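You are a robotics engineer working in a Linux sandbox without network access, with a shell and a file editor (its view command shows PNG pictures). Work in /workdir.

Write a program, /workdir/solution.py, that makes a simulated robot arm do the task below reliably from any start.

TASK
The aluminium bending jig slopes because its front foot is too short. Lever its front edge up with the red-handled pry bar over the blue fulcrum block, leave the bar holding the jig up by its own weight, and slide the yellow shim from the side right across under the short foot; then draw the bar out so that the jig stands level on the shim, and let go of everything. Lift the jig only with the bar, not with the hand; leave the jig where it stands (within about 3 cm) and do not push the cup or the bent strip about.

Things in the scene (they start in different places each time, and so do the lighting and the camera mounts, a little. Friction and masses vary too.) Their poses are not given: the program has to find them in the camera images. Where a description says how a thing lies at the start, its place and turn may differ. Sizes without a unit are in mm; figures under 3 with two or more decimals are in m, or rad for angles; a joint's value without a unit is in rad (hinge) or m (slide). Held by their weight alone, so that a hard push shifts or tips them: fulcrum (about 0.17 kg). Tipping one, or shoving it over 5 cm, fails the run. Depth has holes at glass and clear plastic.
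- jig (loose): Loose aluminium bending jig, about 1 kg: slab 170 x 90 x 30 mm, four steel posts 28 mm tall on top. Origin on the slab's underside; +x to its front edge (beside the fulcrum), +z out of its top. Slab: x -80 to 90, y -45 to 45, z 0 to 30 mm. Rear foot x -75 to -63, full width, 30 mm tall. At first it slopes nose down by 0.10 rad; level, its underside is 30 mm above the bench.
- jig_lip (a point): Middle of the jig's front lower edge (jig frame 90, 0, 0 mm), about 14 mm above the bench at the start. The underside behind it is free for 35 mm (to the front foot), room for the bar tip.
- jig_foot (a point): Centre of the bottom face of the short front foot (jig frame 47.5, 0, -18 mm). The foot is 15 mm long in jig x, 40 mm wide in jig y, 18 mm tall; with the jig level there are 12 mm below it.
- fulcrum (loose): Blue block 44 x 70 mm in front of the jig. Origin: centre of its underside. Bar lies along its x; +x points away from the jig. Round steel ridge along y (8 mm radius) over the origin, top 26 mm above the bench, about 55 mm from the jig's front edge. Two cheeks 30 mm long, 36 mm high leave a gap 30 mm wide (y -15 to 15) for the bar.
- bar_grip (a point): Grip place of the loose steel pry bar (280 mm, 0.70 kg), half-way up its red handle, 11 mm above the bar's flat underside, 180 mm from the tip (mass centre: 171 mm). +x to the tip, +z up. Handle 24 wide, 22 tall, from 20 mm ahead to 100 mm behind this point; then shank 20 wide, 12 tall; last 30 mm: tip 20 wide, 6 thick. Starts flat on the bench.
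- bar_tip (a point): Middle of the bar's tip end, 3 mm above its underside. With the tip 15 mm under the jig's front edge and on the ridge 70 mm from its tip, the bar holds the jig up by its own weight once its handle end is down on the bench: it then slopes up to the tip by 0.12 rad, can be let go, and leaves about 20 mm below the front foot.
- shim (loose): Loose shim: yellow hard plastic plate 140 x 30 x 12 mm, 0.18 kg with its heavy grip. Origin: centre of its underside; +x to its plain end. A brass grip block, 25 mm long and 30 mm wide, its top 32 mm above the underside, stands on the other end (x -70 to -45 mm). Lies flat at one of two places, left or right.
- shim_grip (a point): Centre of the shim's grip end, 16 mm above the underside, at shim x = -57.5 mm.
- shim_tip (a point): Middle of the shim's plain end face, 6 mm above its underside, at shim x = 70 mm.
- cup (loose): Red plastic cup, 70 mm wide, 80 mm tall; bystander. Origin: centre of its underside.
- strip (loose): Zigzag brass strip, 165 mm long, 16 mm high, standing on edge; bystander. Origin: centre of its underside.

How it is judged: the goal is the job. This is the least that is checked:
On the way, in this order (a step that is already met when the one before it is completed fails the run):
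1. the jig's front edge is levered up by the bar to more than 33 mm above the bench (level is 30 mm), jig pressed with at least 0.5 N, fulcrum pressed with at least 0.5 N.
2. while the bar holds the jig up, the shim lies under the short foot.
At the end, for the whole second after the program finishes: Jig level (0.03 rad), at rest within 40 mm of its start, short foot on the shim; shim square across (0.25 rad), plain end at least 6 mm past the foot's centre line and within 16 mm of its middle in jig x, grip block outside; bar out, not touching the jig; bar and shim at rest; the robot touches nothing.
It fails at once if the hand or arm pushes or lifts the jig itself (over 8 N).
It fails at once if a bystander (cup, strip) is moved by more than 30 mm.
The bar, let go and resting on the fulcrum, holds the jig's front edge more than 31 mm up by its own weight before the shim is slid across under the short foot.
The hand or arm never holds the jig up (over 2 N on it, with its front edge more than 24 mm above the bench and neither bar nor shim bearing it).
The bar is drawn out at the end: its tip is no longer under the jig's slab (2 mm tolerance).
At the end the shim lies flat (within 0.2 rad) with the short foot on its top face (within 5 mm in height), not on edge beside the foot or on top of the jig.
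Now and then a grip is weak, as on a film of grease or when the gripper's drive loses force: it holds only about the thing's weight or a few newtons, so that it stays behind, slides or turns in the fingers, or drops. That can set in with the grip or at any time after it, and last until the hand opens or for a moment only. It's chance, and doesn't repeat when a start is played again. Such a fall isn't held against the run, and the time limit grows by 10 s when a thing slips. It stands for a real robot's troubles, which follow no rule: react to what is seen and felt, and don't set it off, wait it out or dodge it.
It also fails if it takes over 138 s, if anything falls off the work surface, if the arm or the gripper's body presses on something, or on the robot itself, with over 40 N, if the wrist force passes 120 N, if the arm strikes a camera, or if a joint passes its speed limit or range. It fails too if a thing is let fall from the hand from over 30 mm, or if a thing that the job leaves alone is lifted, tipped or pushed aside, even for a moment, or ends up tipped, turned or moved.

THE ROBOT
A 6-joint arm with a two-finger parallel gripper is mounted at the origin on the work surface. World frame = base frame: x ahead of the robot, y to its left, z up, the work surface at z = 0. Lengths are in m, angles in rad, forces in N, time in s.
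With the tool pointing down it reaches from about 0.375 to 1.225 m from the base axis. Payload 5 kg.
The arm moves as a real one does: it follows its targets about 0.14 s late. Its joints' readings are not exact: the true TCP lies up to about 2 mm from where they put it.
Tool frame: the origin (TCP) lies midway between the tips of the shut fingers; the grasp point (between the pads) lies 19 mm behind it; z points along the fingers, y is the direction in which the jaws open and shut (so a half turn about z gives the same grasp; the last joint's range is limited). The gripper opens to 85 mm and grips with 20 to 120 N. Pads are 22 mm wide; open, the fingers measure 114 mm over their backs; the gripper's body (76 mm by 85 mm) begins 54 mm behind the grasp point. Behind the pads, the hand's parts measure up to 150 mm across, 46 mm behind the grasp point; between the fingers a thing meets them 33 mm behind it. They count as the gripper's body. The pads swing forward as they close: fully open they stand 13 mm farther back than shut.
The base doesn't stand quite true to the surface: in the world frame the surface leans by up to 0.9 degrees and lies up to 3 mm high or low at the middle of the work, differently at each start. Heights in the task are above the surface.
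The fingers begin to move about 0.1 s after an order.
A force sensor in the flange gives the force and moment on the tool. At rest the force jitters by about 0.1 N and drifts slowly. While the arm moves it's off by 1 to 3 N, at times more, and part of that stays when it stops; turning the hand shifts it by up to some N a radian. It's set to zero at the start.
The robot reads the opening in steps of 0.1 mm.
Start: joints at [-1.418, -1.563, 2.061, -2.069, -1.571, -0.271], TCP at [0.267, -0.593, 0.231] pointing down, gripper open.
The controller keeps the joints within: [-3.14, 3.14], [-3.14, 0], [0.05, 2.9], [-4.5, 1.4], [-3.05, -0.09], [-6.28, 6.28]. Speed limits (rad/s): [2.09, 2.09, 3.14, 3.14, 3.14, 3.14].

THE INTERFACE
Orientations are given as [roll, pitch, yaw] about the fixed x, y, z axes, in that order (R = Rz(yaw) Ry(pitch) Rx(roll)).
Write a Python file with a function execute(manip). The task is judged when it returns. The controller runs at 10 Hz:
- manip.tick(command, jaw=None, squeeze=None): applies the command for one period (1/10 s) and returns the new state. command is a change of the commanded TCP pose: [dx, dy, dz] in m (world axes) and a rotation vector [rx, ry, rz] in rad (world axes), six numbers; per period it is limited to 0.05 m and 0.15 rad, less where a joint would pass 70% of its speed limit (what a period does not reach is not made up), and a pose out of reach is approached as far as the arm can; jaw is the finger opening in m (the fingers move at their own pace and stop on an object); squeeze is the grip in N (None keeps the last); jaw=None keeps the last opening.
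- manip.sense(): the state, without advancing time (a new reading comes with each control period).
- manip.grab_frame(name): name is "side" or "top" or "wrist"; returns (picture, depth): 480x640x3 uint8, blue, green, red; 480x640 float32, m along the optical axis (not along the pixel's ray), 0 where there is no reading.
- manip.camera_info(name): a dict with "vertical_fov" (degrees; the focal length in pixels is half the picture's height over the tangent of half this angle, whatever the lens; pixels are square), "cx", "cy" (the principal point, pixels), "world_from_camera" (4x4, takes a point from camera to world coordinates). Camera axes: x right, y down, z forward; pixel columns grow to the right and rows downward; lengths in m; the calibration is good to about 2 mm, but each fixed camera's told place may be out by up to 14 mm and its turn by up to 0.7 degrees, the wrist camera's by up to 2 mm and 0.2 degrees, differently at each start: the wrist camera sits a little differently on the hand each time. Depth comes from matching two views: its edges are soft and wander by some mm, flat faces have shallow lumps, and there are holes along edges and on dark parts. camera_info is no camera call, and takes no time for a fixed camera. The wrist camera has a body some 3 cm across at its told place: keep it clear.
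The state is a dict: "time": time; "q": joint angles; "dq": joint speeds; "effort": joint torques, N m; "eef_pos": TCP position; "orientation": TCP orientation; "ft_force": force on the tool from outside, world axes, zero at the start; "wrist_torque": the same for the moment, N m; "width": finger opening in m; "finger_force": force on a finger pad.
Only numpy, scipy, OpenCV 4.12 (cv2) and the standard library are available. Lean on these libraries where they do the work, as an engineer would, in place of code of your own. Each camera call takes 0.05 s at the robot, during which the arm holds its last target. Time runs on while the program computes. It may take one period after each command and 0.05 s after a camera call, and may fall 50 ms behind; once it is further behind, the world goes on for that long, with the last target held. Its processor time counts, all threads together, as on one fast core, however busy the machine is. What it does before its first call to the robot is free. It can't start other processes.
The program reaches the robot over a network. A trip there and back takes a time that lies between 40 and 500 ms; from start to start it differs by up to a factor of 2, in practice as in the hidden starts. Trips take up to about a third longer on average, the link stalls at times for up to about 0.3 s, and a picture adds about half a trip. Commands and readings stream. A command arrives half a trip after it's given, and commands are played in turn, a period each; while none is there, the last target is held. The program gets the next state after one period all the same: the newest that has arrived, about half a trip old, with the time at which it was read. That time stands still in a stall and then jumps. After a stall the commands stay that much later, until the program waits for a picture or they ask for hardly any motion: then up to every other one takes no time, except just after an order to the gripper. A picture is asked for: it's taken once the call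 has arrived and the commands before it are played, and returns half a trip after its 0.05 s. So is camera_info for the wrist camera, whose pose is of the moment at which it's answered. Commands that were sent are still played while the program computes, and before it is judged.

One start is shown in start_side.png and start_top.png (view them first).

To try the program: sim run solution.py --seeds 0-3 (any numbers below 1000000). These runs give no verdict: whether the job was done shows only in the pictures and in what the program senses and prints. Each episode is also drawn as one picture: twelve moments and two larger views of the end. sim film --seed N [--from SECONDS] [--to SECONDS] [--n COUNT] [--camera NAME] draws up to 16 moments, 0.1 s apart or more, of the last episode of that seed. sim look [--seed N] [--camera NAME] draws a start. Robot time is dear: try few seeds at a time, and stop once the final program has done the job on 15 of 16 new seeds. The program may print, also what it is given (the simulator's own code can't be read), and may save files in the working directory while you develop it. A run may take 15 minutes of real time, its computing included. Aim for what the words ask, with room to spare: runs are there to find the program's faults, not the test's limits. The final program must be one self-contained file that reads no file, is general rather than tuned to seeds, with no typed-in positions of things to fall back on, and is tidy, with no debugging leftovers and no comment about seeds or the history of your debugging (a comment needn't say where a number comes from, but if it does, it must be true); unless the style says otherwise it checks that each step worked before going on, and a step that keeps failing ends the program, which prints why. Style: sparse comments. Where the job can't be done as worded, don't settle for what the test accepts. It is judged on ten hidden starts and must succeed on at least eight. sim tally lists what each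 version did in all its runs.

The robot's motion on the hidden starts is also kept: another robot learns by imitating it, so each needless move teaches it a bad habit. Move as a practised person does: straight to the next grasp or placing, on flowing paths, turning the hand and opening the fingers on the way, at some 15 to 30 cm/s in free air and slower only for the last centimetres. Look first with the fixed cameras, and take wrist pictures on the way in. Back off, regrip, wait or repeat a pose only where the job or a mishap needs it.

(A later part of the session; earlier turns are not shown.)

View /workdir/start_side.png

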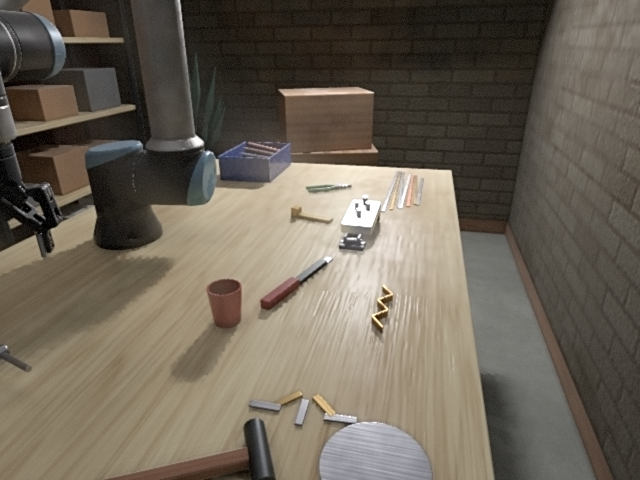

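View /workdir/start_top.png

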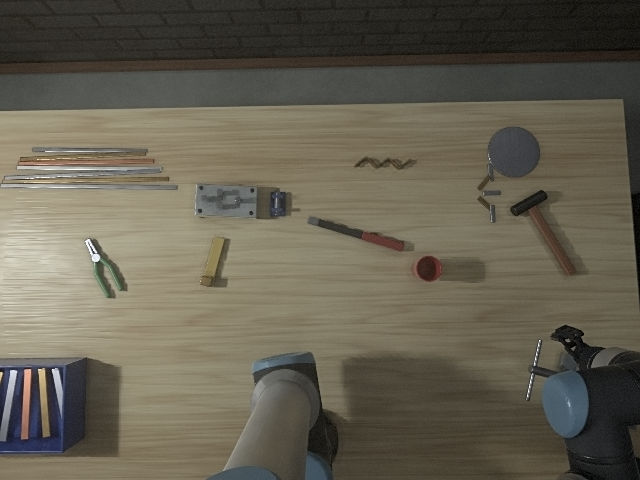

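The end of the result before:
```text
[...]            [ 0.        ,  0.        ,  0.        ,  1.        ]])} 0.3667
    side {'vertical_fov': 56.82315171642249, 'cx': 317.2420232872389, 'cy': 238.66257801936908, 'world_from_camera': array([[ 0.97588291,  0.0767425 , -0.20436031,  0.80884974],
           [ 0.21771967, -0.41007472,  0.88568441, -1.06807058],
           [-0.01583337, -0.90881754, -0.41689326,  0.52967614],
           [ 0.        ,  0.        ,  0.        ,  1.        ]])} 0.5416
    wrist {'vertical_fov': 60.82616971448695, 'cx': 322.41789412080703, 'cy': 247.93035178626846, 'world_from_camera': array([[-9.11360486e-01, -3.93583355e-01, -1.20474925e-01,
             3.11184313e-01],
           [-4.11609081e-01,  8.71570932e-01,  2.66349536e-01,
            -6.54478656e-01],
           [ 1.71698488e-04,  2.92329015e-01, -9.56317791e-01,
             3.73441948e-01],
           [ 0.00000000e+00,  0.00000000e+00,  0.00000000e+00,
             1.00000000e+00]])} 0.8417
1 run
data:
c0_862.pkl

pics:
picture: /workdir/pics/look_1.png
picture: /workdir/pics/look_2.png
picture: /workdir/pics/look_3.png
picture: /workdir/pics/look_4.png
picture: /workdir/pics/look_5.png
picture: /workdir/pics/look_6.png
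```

```bash
cd /workdir; for s in 7 8 9 10 11 12; do sim look --seed $s --camera top; done; python3 -c "
import cv2,numpy as np
im=[cv2.imread('pics/look_%d.png'%i) for i in range(1,13)]
print(im[0].shape)
cv2.imwrite('m1.png',np.vstack([np.hstack(im[i:i+3]) for i in (0,3)]))
cv2.imwrite('m2.png',np.vstack([np.hstack(im[i:i+3]) for i in (6,9)]))
"; sim tally
```

View /workdir/m1.png

View /workdir/m2.png

```text
picture: /workdir/pics/look_7.png
picture: /workdir/pics/look_8.png
picture: /workdir/pics/look_9.png
picture: /workdir/pics/look_10.png
picture: /workdir/pics/look_11.png
picture: /workdir/pics/look_12.png
(480, 640, 3)
version 1, cap.py: 1 runs, on seeds 0; peak wrist force 0 N, highest fall 0 mm, largest shift of a thing to be left alone 0 mm
The program as it stands hasn't run.
```

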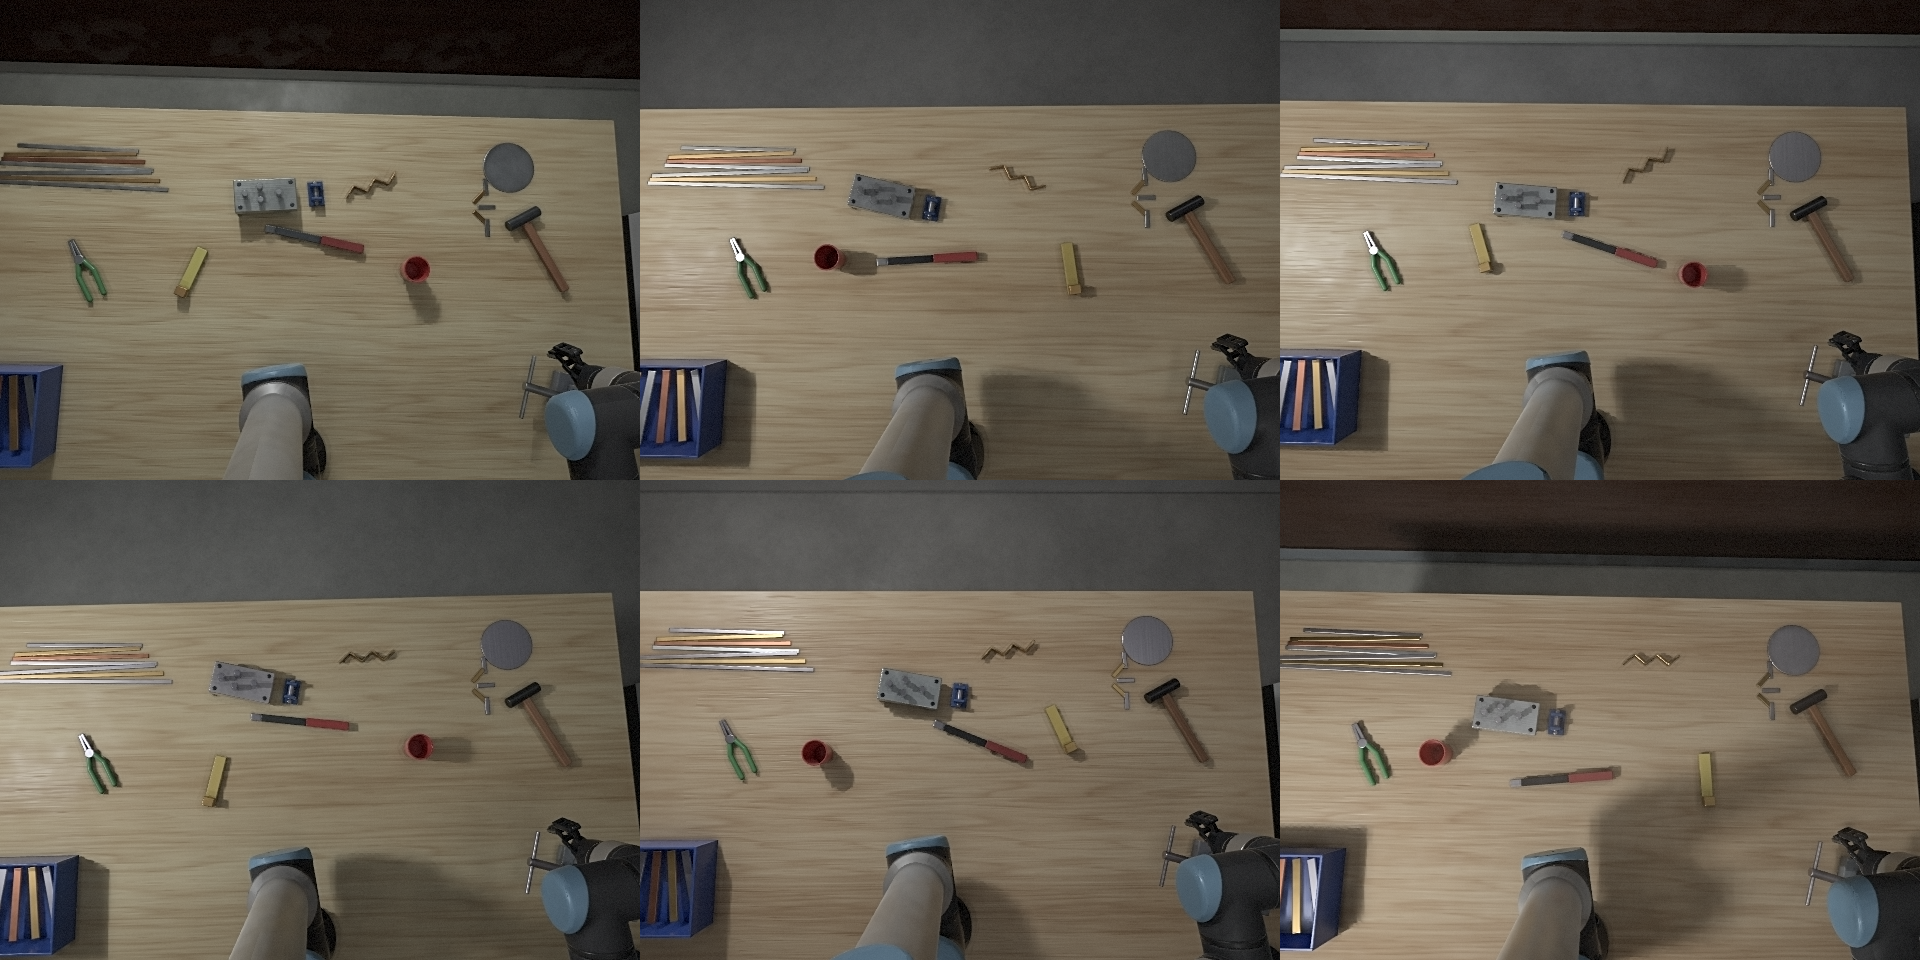

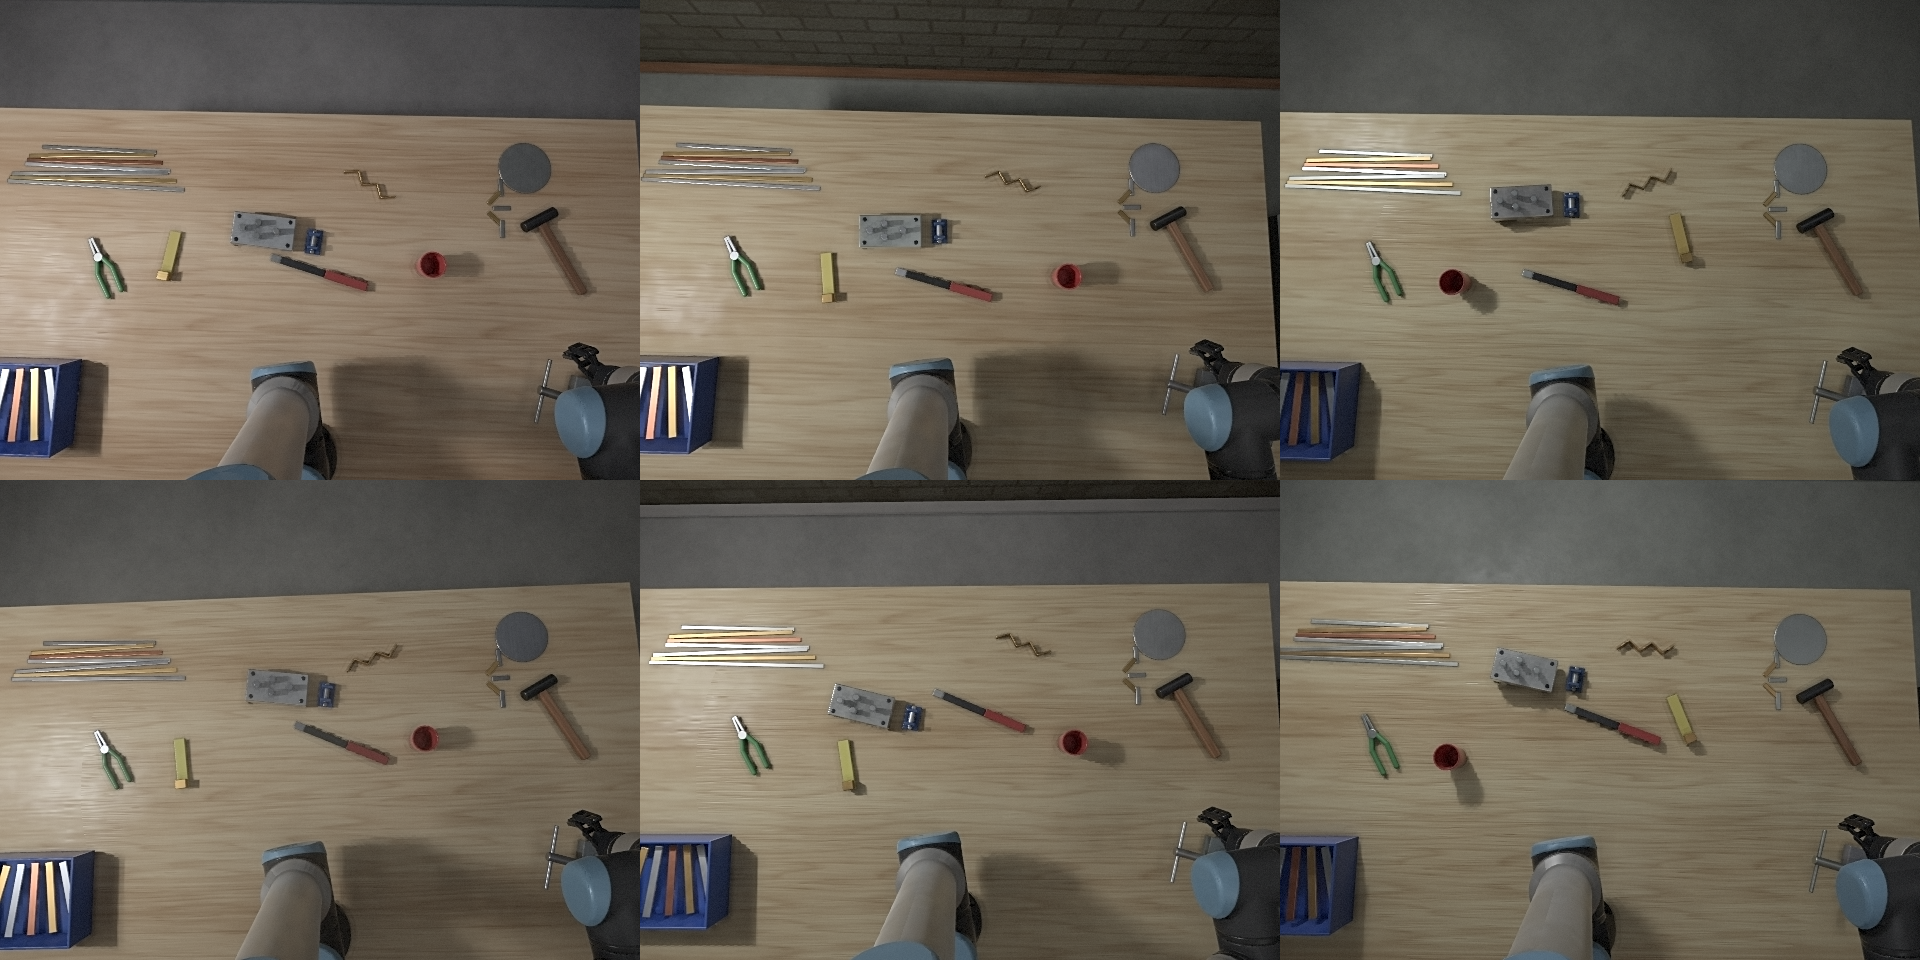

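```bash
cd /workdir; cat > viz.py <<'E'
import numpy as np,cv2,pickle,glob
def cloud(fr):
    im,d,ci=fr
    f=240/np.tan(np.radians(ci['vertical_fov'])/2)
    v,u=np.mgrid[:480,:640]
    P=np.stack([(u-ci['cx'])/f*d,(v-ci['cy'])/f*d,d],-1)
    T=ci['world_from_camera']
    return P@T[:3,:3].T+T[:3,3]
def hmap(fr,lo=-0.01,hi=0.07):
    P=cloud(fr); z=P[...,2]; ok=(fr[1]>0)&(abs(z)<0.03)&(P[...,0]>.3)&(P[...,0]<.85)
    for t in (.01,.004,.002):
        A=np.c_[P[ok][:,:2],np.ones(ok.sum())]; c=np.linalg.lstsq(A,z[ok],rcond=None)[0]
        h=z-P[...,:2]@c[:2]-c[2]; ok=(fr[1]>0)&(abs(h)<t)&(P[...,0]>.3)&(P[...,0]<.85)
    print(c,h[ok].std())
    o=cv2.applyColorMap(np.clip((h-lo)/(hi-lo)*255,0,255).astype(np.uint8),cv2.COLORMAP_TURBO); o[fr[1]==0]=0
    return o
E
python3 -c "
from viz import *
d=pickle.load(open(glob.glob('data/c0*')[0],'rb'))
t=d['top']
up=lambda a:cv2.resize(a[130:310,170:490],None,fx=4,fy=4,interpolation=cv2.INTER_NEAREST)
cv2.imwrite('m1.png',np.vstack([up(t[0]),up(hmap(t))]))
cv2.imwrite('m2.png',np.vstack([np.hstack([d['wrist'][0],cv2.applyColorMap((d['wrist'][1]*500).clip(0,255).astype(np.uint8),cv2.COLORMAP_TURBO)]),np.hstack([d['side'][0],hmap(d['side'])])]))
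"
```

View /workdir/m1.png

View /workdir/m2.png

```text
[-0.00442886  0.00873436  0.01263469] 0.001108734668084547
[-0.00749502  0.01235235  0.00537435] 0.0010146847441771312
```

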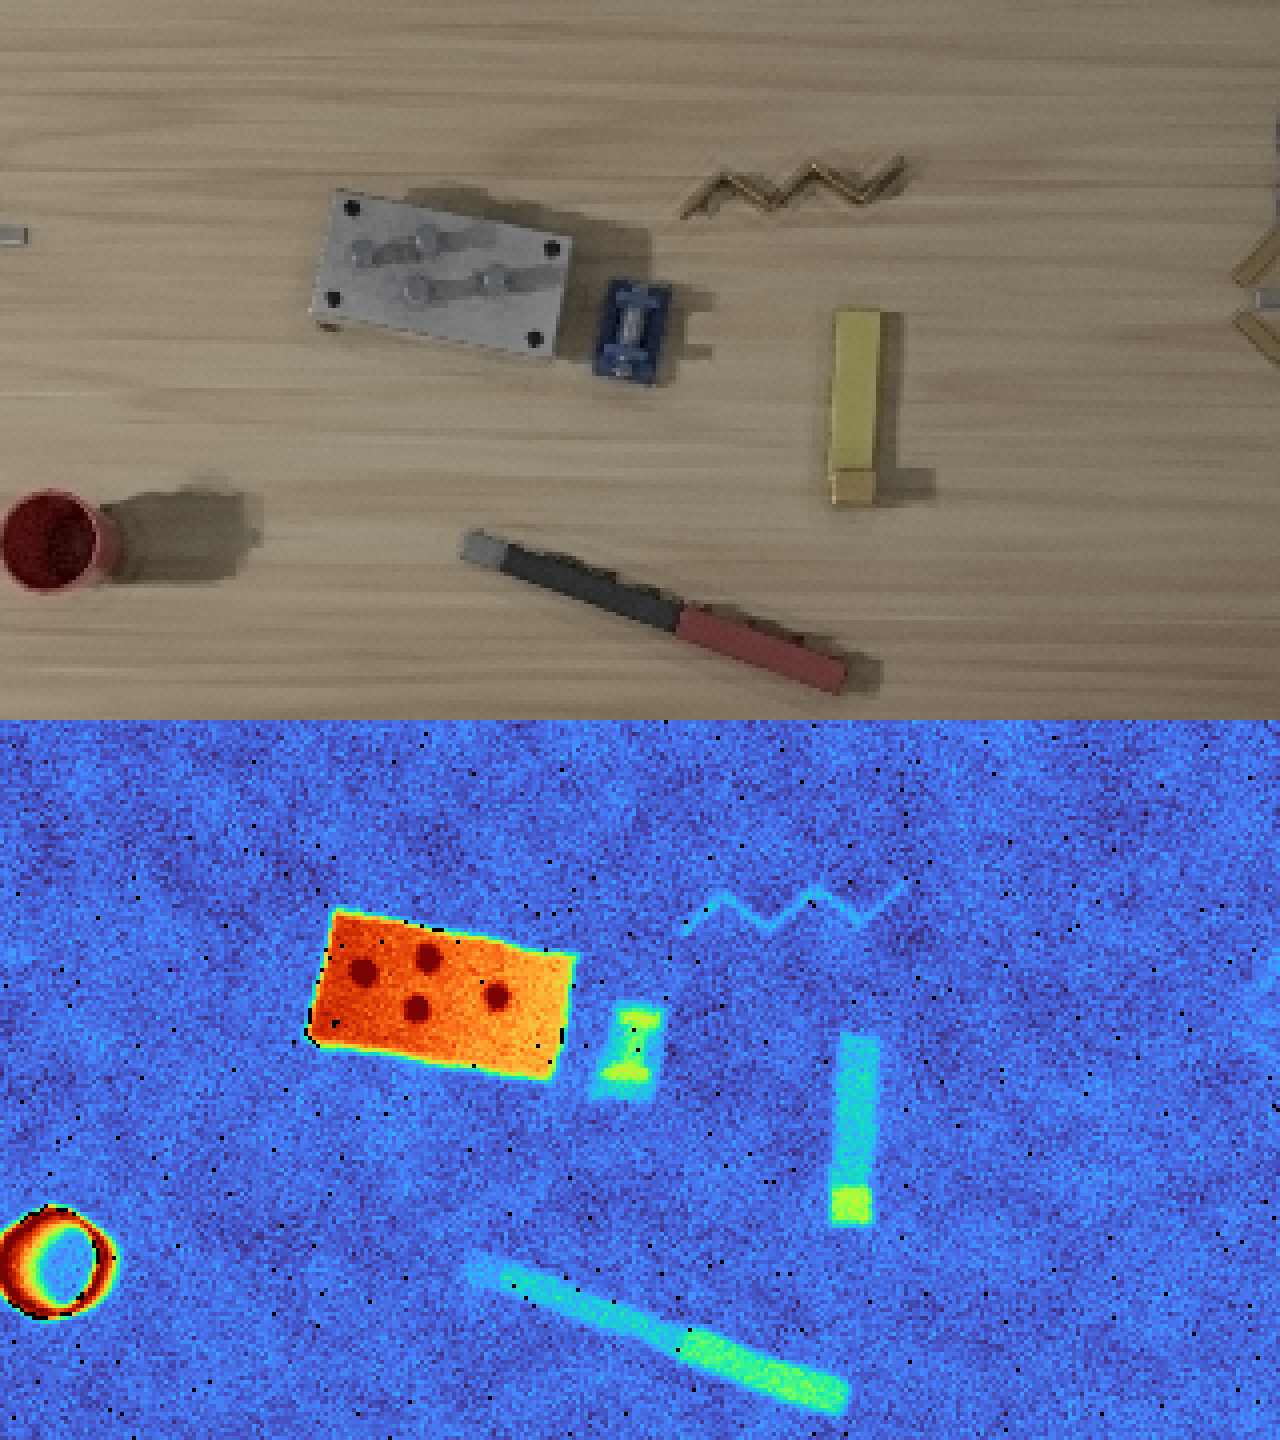

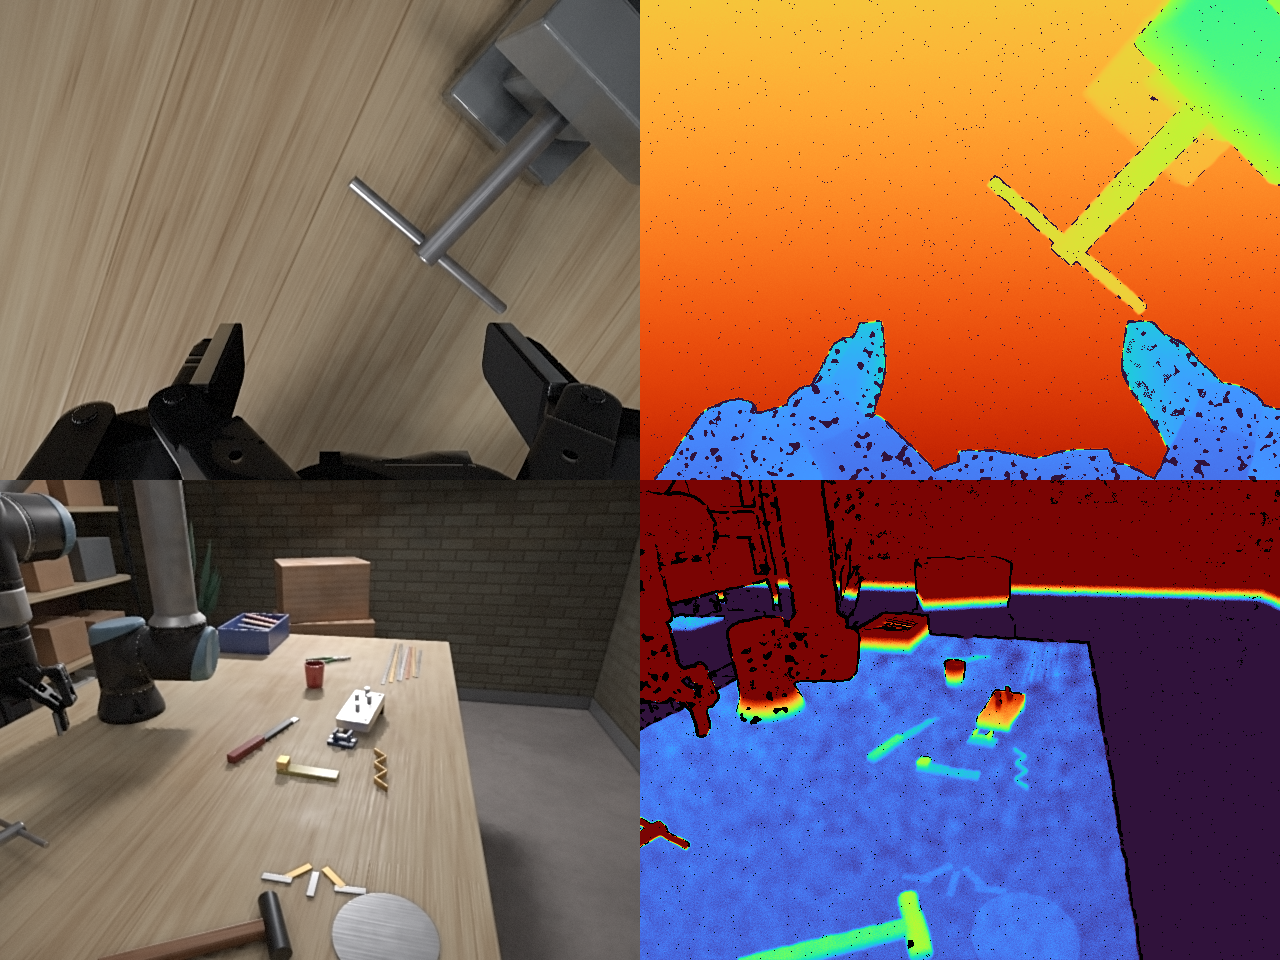

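```bash
cd /workdir; cat > cap2.py <<'E'
import numpy as np, pickle, os, cv2, time
from scipy.spatial.transform import Rotation as Rot
from scipy.ndimage import uniform_filter1d
FL=Rot.from_euler('x',np.pi)
def cloud(im,d,ci):
    f=240/np.tan(np.radians(ci['vertical_fov'])/2)
    v,u=np.mgrid[:480,:640]
    P=np.stack([(u-ci['cx'])/f*d,(v-ci['cy'])/f*d,d],-1)
    T=ci['world_from_camera']
    return P@T[:3,:3].T+T[:3,3]
def execute(m):
    D={}; log=[]
    s=m.sense()
    D['wi']=(m.camera_info('wrist'),m.sense())
    D['top']=m.grab_frame('top')+(m.camera_info('top'),)
    P=cloud(*D['top']); im=D['top'][0].astype(float)
    reg=(P[...,0]>.3)&(P[...,0]<.85)&(abs(P[...,1])<.42)&(D['top'][1]>0)
    ok=reg&(abs(P[...,2])<.04)
    for t in (.01,.004,.003):
        c=np.linalg.lstsq(np.c_[P[ok][:,:2],np.ones(ok.sum())],P[ok][:,2],rcond=None)[0]
        h=P[...,2]-P[...,:2]@c[:2]-c[2]; ok=reg&(abs(h)<t)
    red=reg&(im[...,2]>1.6*im[...,1])&(h>.015)&(h<.03)
    n,l,st,_=cv2.connectedComponentsWithStats(red.astype(np.uint8))
    q=P[l==1+np.argmax(st[1:,4])][:,:2]; cen=q.mean(0); a=np.linalg.svd(q-cen,full_matrices=False)[2][0]; a*=np.sign(a[1])
    g=cen+.04*a; yaw=np.arctan2(a[1],a[0])
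    cur=np.r_[s['eef_pos'],(Rot.from_euler('xyz',s['orientation'])*FL.inv()).as_euler('ZYX')]
    def go(*w,jaw=None):
        nonlocal cur
        pts=[cur]+[np.array(x) for x in w]; T=[0]
        for p,r in zip(pts,pts[1:]): T.append(T[-1]+max(np.linalg.norm(r[:3]-p[:3])/.28,np.linalg.norm(r[3:]-p[3:])/1.1))
        t=np.arange(-.3,T[-1]+.45,.1); X=np.stack([np.interp(t,T,np.array(pts)[:,i]) for i in range(6)],1)
        X=uniform_filter1d(X,5,axis=0,mode='nearest')
        for x in X:
            r=(Rot.from_euler('ZYX',x[3:])*Rot.from_euler('ZYX',cur[3:]).inv()).as_rotvec()
            s=m.tick(np.r_[x[:3]-cur[:3],r],jaw=jaw); cur=x; log.append((x,s))
    go([*g,.2,yaw,-.45,0])
    D['w1']=m.grab_frame('wrist')+(m.camera_info('wrist'),m.sense())
    D['log']=log
    pickle.dump(D,open('/workdir/data/w_%.4f.pkl'%g[1],'wb'))
    print(g,yaw,cur,m.sense()['eef_pos'],m.sense()['q'])
E
sim run cap2.py --seeds 0-1; sim run cap2.py --seeds 10-11; ls data
```

```text
seed 0: ran (6.18 s, 0.05 s of it while the program computed)
  peaks (forces smoothed over 0.04 s; joint_speed as a share of its limit): {'wrist_N': 1.34, 'joint_speed': 0.3}
  printed:
    [ 0.4415501  -0.12919867] 1.228627987291289 [ 4.41550100e-01 -1.29198673e-01  2.00000000e-01  1.22862799e+00
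     -4.50000000e-01  8.80914265e-21] [ 0.44155888 -0.12920726  0.20001384] [-0.93511138 -1.8685661   2.37036605 -1.808939   -1.20174832 -2.21319834]
seed 1: ran (6.8 s)
  peaks (forces smoothed over 0.04 s; joint_speed as a share of its limit): {'wrist_N': 1.29, 'joint_speed': 0.27}
  printed:
    [ 0.56396668 -0.07724973] 1.3713936472485297 [ 5.63966680e-01 -7.72497317e-02  2.00000000e-01  1.37139365e+00
     -4.50000000e-01 -1.62630326e-20] [ 0.563965   -0.07724475  0.19999746] [-0.66405445 -1.65495465  2.21920757 -1.9218768  -1.17140328 -2.07876221]
seed 0 drawn, picture: /workdir/pics/film_3_0.png
seed 1 drawn, picture: /workdir/pics/film_3_1.png
2 run
seed 10: ran (6.18 s, 0.05 s of it while the program computed)
  peaks (forces smoothed over 0.04 s; joint_speed as a share of its limit): {'wrist_N': 0.82, 'joint_speed': 0.28}
  printed:
    [ 0.48927477 -0.11514009] 1.1649603853869213 [ 4.89274772e-01 -1.15140087e-01  2.00000000e-01  1.16496039e+00
     -4.50000000e-01  3.04931861e-21] [ 0.48927229 -0.11514003  0.20001465] [-0.84202619 -1.80675898  2.34339425 -1.9061194  -1.16553124 -2.04847571]
seed 11: ran (7.31 s)
  peaks (forces smoothed over 0.04 s; joint_speed as a share of its limit): {'wrist_N': 1.88, 'joint_speed': 0.26}
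  printed:
    [ 0.54908341 -0.12565392] 1.1740862112455202 [ 5.49083406e-01 -1.25653916e-01  2.00000000e-01  1.17408621e+00
     -4.50000000e-01  5.42101086e-21] [ 0.54907099 -0.1256455   0.19999221] [-0.76886552 -1.68712833  2.25689591 -1.96670283 -1.15363243 -1.97983297]
seed 10 drawn, picture: /workdir/pics/film_5_10.png
seed 11 drawn, picture: /workdir/pics/film_5_11.png
2 run
c0_862.pkl
w_-0.0772.pkl
w_-0.1151.pkl
w_-0.1257.pkl
w_-0.1292.pkl
```

```bash
cd /workdir; python3 -c "
from viz import *
R=[];T=[]
for f in sorted(glob.glob('data/w_*')):
    d=pickle.load(open(f,'rb'))
    w=d['w1'][:3]
    R.append(np.vstack([w[0],hmap(w)]))
    t=d['top']
    up=lambda a:cv2.resize(a[140:300,200:440],None,fx=4,fy=4,interpolation=cv2.INTER_CUBIC)
    T.append(up(t[0]))
cv2.imwrite('m1.png',np.hstack(R[:3]))
cv2.imwrite('m2.png',np.vstack([np.hstack(T[:2]),np.hstack(T[2:])]))
for x,s in d['log']: print(np.round(x[:3],3),round(s['time'],2),np.round(s['eef_pos'],3),np.round(s['ft_force'],1),np.round(s['wrist_torque'],2))
"
```

View /workdir/m1.png

View /workdir/m2.png

```text
[-0.01593035 -0.00026518  0.01027114] 0.0007314110205540664
[-0.01397304  0.00838167  0.00848477] 0.0007298534746789637
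[ 0.0053282  -0.00418972 -0.00703079] 0.0007351810294252048
[-0.00540588  0.01010131  0.00510794] 0.0007306275118779088
[ 0.267 -0.593  0.231] 0.87 [ 0.267 -0.593  0.231] [-0.  -0.  -0.2] [-0.  0.  0.]
[ 0.267 -0.593  0.231] 0.99 [ 0.267 -0.593  0.231] [0. 0. 0.] [ 0.  0. -0.]
[ 0.269 -0.588  0.231] 1.09 [ 0.267 -0.593  0.231] [0.1 0.1 0. ] [ 0. -0. -0.]
[ 0.272 -0.58   0.23 ] 1.16 [ 0.267 -0.593  0.231] [-0.  -0.2 -0.1] [ 0. -0.  0.]
[ 0.277 -0.567  0.23 ] 1.3 [ 0.267 -0.593  0.231] [ 0.1 -0.1 -0. ] [0. 0. 0.]
[ 0.283 -0.55   0.228] 1.39 [ 0.267 -0.592  0.231] [-0.2 -0.2 -0.4] [-0.06  0.02  0.  ]
[ 0.291 -0.529  0.227] 1.49 [ 0.268 -0.59   0.231] [-0.1 -0.5 -0.3] [-0.1   0.04 -0.  ]
[ 0.299 -0.508  0.226] 1.55 [ 0.269 -0.587  0.231] [-0.9 -0.1 -0.3] [-0.06  0.05 -0.  ]
[ 0.307 -0.487  0.224] 1.65 [ 0.273 -0.579  0.23 ] [ 0.3  0.5 -0.2] [-0.04  0.03  0.  ]
[ 0.315 -0.466  0.223] 1.73 [ 0.276 -0.57   0.23 ] [-0.7  0.3 -1.1] [-0.05  0.09 -0.  ]
[ 0.323 -0.445  0.221] 1.9 [ 0.287 -0.54   0.228] [-1.1 -0.9 -0.5] [ 0.03  0.13 -0.  ]
[ 0.331 -0.424  0.22 ] 1.99 [ 0.294 -0.521  0.227] [-2.   0.4 -0.8] [0.09 0.18 0.01]
[ 0.339 -0.403  0.219] 2.1 [ 0.303 -0.498  0.225] [-3.5 -0.2 -0.2] [0.1  0.27 0.01]
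[ 0.347 -0.382  0.217] 2.2 [ 0.311 -0.477  0.224] [-5.2 -0.2 -0.7] [0.15 0.34 0.02]
[ 0.354 -0.361  0.216] 2.27 [ 0.316 -0.463  0.223] [-4.6  0.2  0.1] [0.11 0.4  0.02]
[ 0.362 -0.34   0.214] 2.34 [ 0.322 -0.447  0.222] [-3.4  0.2 -1.6] [0.09 0.41 0.01]
[ 0.37  -0.318  0.213] 2.44 [ 0.33  -0.426  0.22 ] [-4.5  0.1 -2.2] [0.06 0.48 0.03]
[ 0.378 -0.297  0.211] 2.58 [ 0.341 -0.398  0.218] [-5.8 -2.1 -0.4] [-0.    0.56  0.03]
[ 0.386 -0.276  0.21 ] 2.63 [ 0.345 -0.386  0.217] [-4.9 -2.3 -1.3] [-0.04  0.58  0.03]
[ 0.394 -0.255  0.209] 2.73 [ 0.353 -0.365  0.216] [-4.8 -1.7 -3.1] [-0.11  0.65  0.03]
[ 0.402 -0.234  0.207] 2.9 [ 0.366 -0.33   0.214] [-5.4 -3.8 -1. ] [-0.21  0.72  0.04]
[ 0.41  -0.213  0.206] 2.94 [ 0.37  -0.321  0.213] [-4.9 -2.4 -1.2] [-0.23  0.72  0.05]
[ 0.418 -0.192  0.204] 3.03 [ 0.377 -0.301  0.212] [-5.3 -4.3  0.1] [-0.31  0.74  0.06]
[ 0.426 -0.171  0.203] 3.13 [ 0.385 -0.28   0.21 ] [-6.7 -5.  -1.7] [-0.45  0.78  0.06]
[ 0.432 -0.154  0.202] 3.27 [ 0.396 -0.251  0.208] [-5.6 -3.7 -0.8] [-0.37  0.68  0.12]
[ 0.437 -0.142  0.201] 3.4 [ 0.403 -0.233  0.207] [-8.1 -6.6 -1. ] [-0.73  0.82  0.08]
[ 0.44  -0.133  0.2  ] 3.5 [ 0.41  -0.214  0.206] [-6.  -5.4 -2.8] [-0.76  0.75  0.09]
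[ 0.442 -0.129  0.2  ] 3.58 [ 0.416 -0.198  0.205] [-6.4 -6.6 -2. ] [-0.83  0.71  0.1 ]
[ 0.442 -0.129  0.2  ] 3.63 [ 0.42  -0.187  0.204] [-6.9 -6.9 -3.8] [-0.85  0.64  0.11]
[ 0.442 -0.129  0.2  ] 3.77 [ 0.43  -0.161  0.202] [-5.5 -8.  -1.4] [-0.96  0.56  0.11]
```

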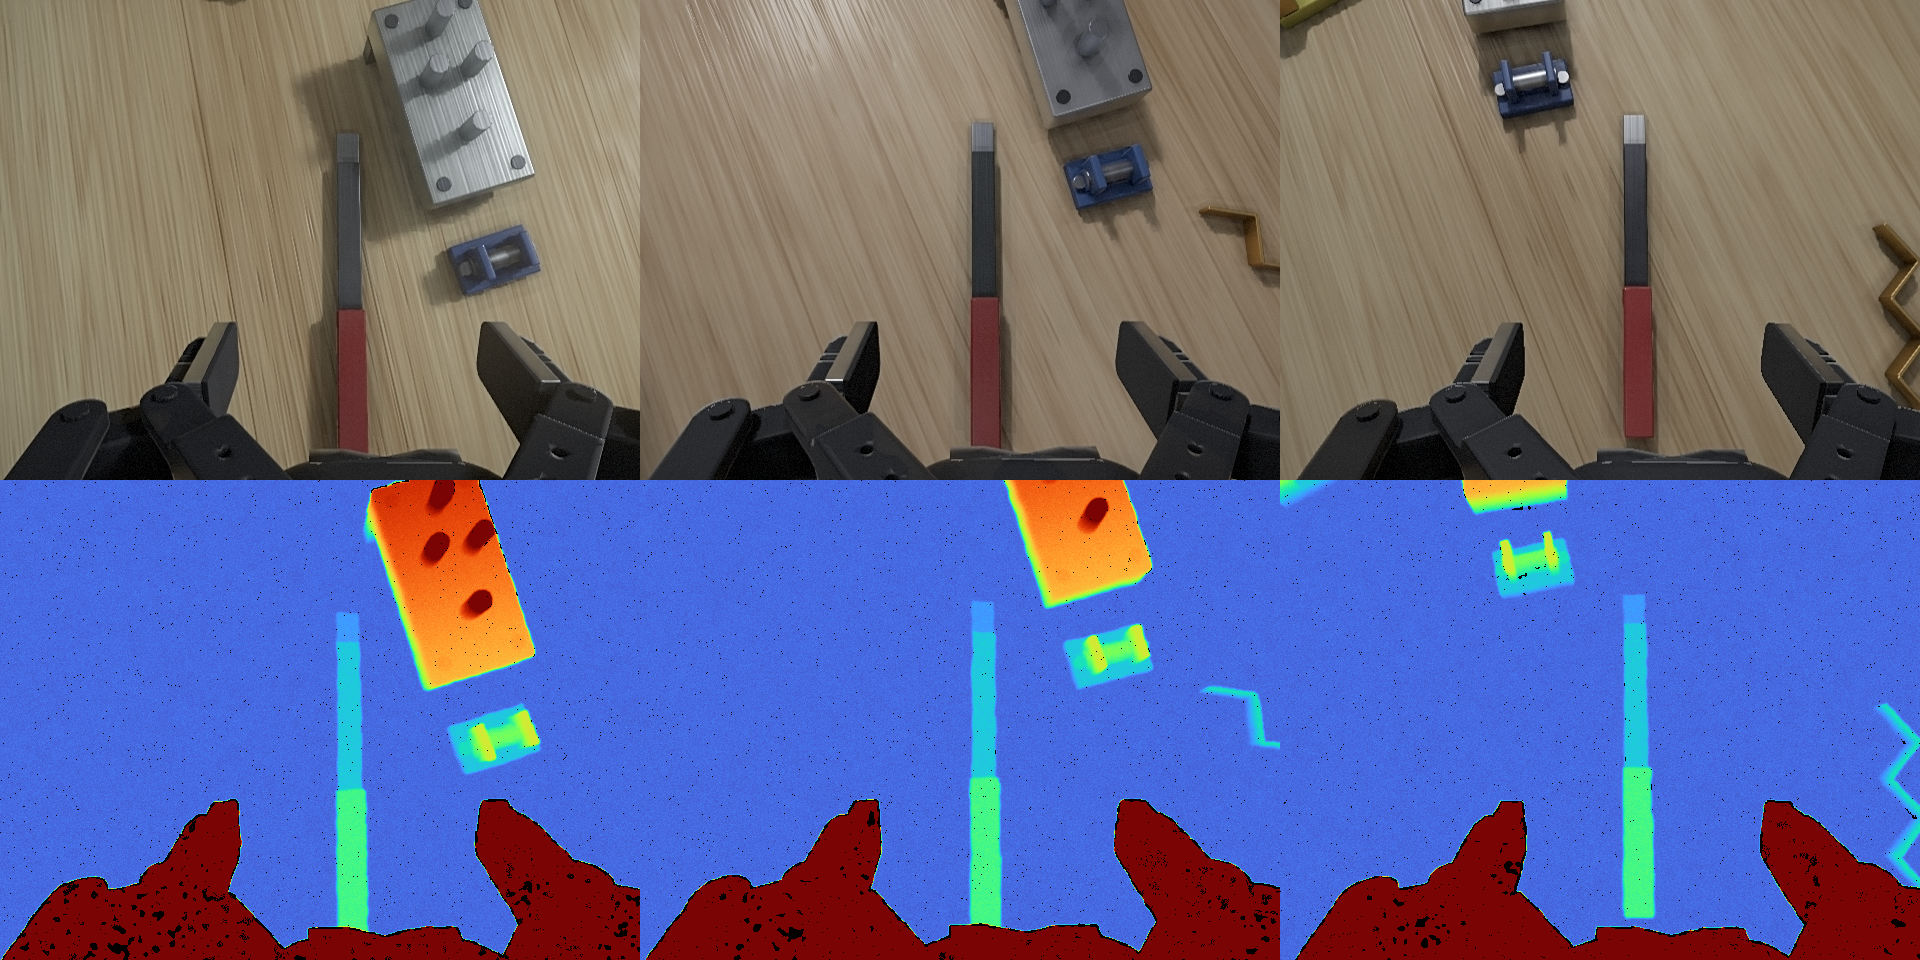

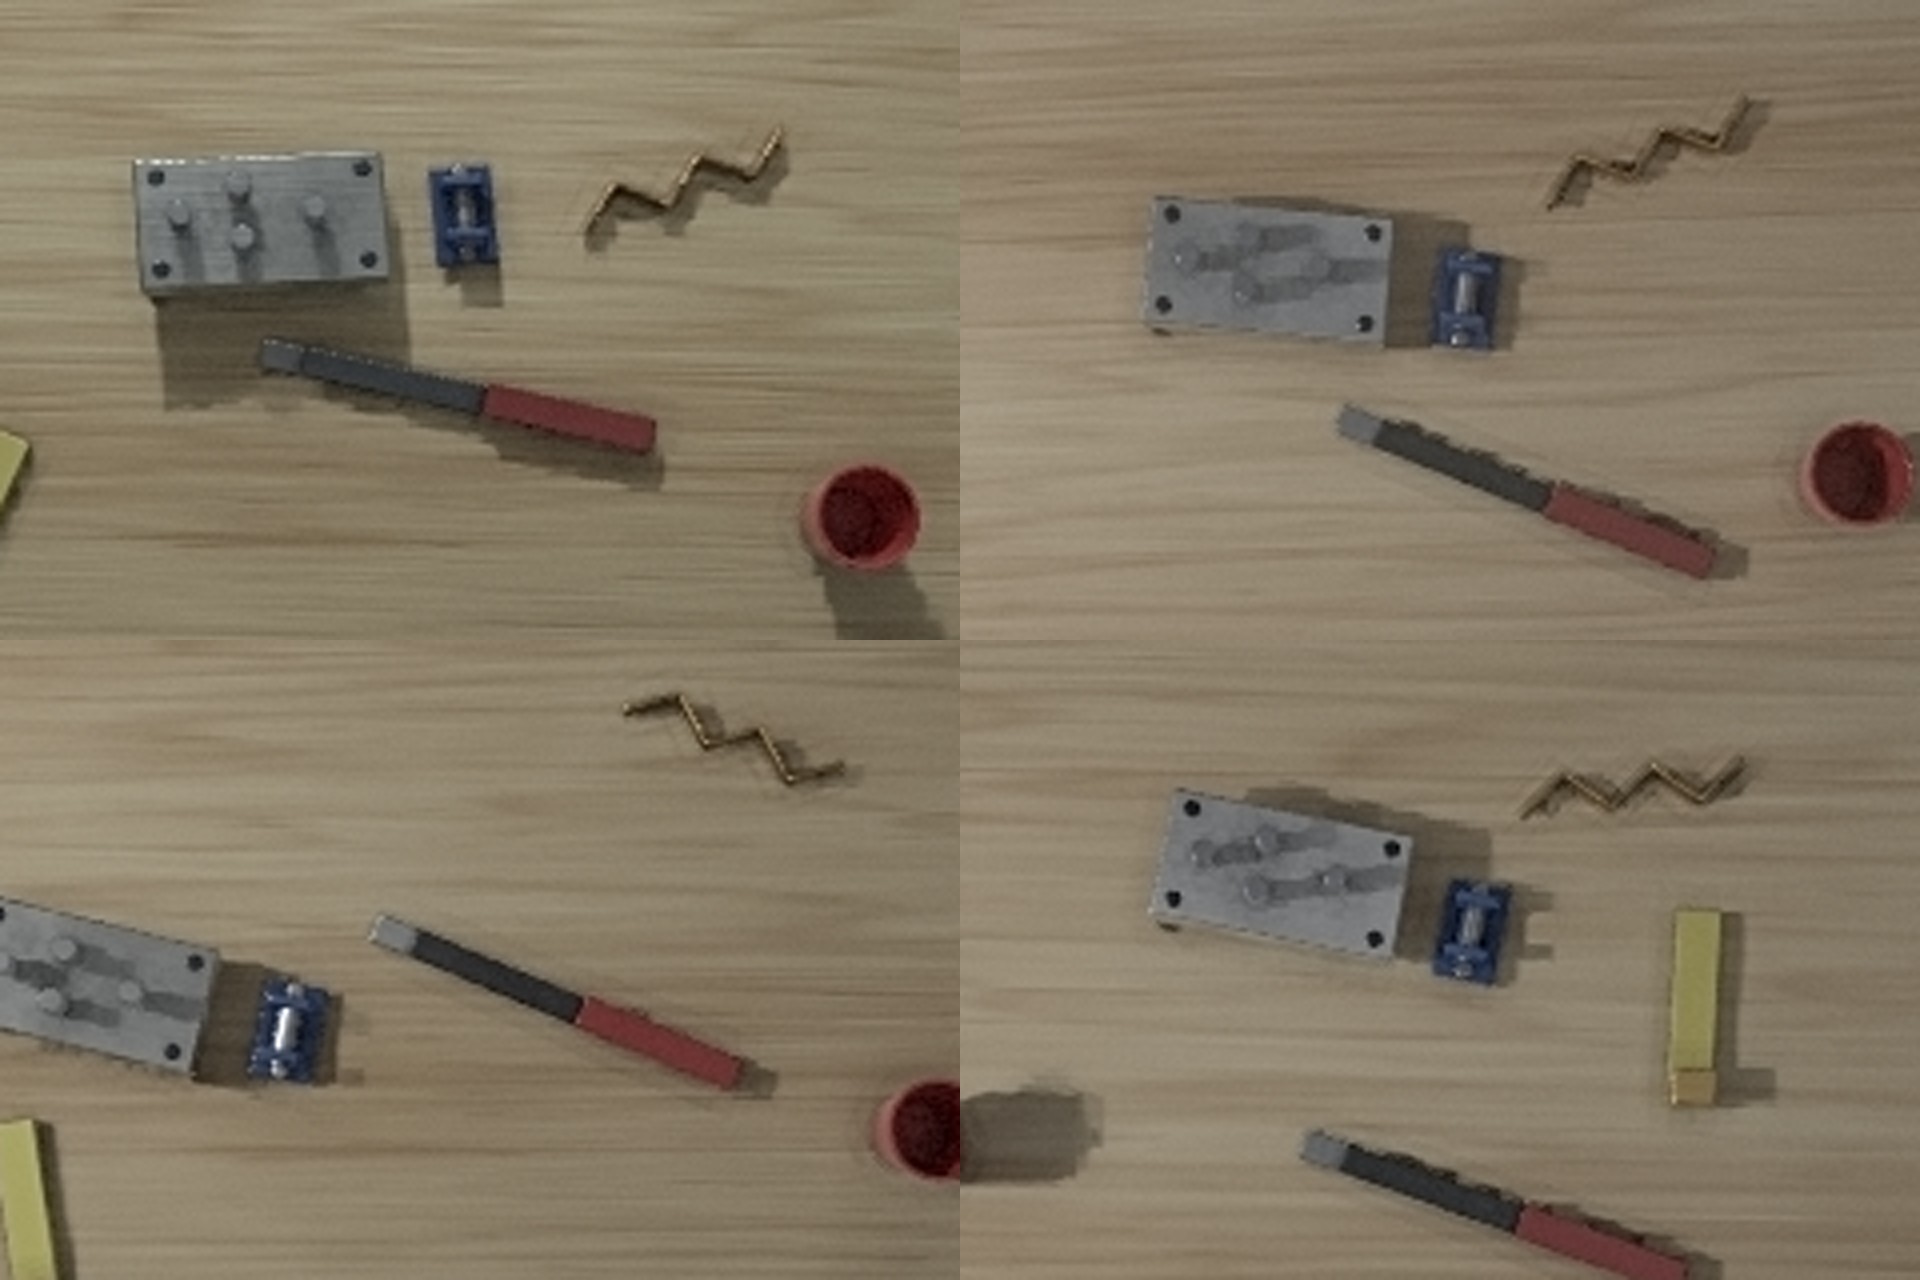

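```bash
cd /workdir; cat > a1.py <<'E'
from viz import *
from scipy.spatial.transform import Rotation as Rot
np.set_printoptions(precision=4,suppress=True,linewidth=200)
def T(s):
    M=np.eye(4);M[:3,:3]=Rot.from_euler('xyz',s['orientation']).as_matrix();M[:3,3]=s['eef_pos'];return M
ims=[]
for f in sorted(glob.glob('data/w_*')):
    d=pickle.load(open(f,'rb'))
    for ci,s in (d['wi'],d['w1'][2:]):
        X=np.linalg.inv(T(s))@ci['world_from_camera']; print(X[:3,3],Rot.from_matrix(X[:3,:3]).as_rotvec())
    w=d['w1'][:3]; P=cloud(w); z=P[...,2]; ok=(w[1]>0)&(abs(z)<.02)
    for t in (.004,.002,.002):
        c=np.linalg.lstsq(np.c_[P[ok][:,:2],np.ones(ok.sum())],z[ok],rcond=None)[0]; h=z-P[...,:2]@c[:2]-c[2]; ok=(w[1]>0)&(abs(h)<t)
    im=w[0].astype(float); blue=(im[...,0]>1.3*im[...,2]+5)&(h>.005)&(h<.04)&(w[1]>0)
    (cx,cy),(a,b),an=cv2.minAreaRect((P[blue][:,:2]*1000).astype(np.float32)); an=np.radians(an)+(np.pi/2 if a>b else 0)
    print('rect',a,b)
    q=(P[...,:2]*1000-[cx,cy])@np.array([[np.cos(an),-np.sin(an)],[np.sin(an),np.cos(an)]])
    sel=(abs(q[...,0])<30)&(abs(q[...,1])<45)&(w[1]>0)
    o=np.full((500,900,3),255,np.uint8)
    for k in range(-40,41,10): cv2.line(o,(450+k*10,0),(450+k*10,500),(220,220,220)); cv2.line(o,(0,450-k*10),(900,450-k*10),(220,220,220))
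    for (x,y),hh in zip(q[sel],h[sel]*1000):
        cv2.circle(o,(int(450+y*10),int(450-hh*10)),1,(0,0,255) if abs(x)<4 else (255,0,0) if abs(x)>10 else (0,200,0),-1)
    ims.append(o)
    bl=cv2.GaussianBlur((h*ok).astype(np.float32),(0,0),15)/cv2.GaussianBlur(ok.astype(np.float32),(0,0),15).clip(1e-3); print('lumps',bl[ok].std(),abs(bl[ok]).max())
    red=(im[...,2]>1.6*im[...,1])&(h>.015)&(h<.03); print('handle',np.median(h[red]),np.median(im[red],0),'blue',np.median(im[blue],0))
cv2.imwrite('m1.png',np.vstack([np.hstack(ims[:2]),np.hstack(ims[2:])]))
E
python3 a1.py
```

View /workdir/m1.png

```text
[ 0.0745 -0.0145 -0.1421] [-0.2331 -0.2327  1.5578]
[ 0.0745 -0.0145 -0.1421] [-0.2331 -0.2328  1.5578]
rect 62.59294128417969 40.337486267089844
lumps 2.888528e-05 0.00013434043
handle 0.021743812864100796 [ 48.  48. 102.] blue [107.  82.  72.]
[ 0.0745 -0.0145 -0.1421] [-0.2331 -0.2327  1.5578]
[ 0.0745 -0.0145 -0.1421] [-0.2331 -0.2328  1.5578]
rect 43.3135986328125 68.87906646728516
lumps 3.247804e-05 0.000119492965
handle 0.021851796210845736 [49. 48. 98.] blue [72. 47. 36.]
[ 0.0745 -0.0145 -0.1421] [-0.2331 -0.2327  1.5578]
[ 0.0745 -0.0145 -0.1421] [-0.2331 -0.2328  1.5578]
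rect 47.559600830078125 68.55265808105469
lumps 3.3387856e-05 0.00015751505
handle 0.021894749282062073 [ 47.  47. 109.] blue [62. 42. 35.]
[ 0.0745 -0.0145 -0.1421] [-0.233  -0.2327  1.5578]
[ 0.0745 -0.0145 -0.1421] [-0.2331 -0.2327  1.5578]
rect 43.51000213623047 69.15850067138672
lumps 3.0408257e-05 0.0001873185
handle 0.0219155756919333 [ 53.  53. 108.] blue [71. 46. 35.]
```

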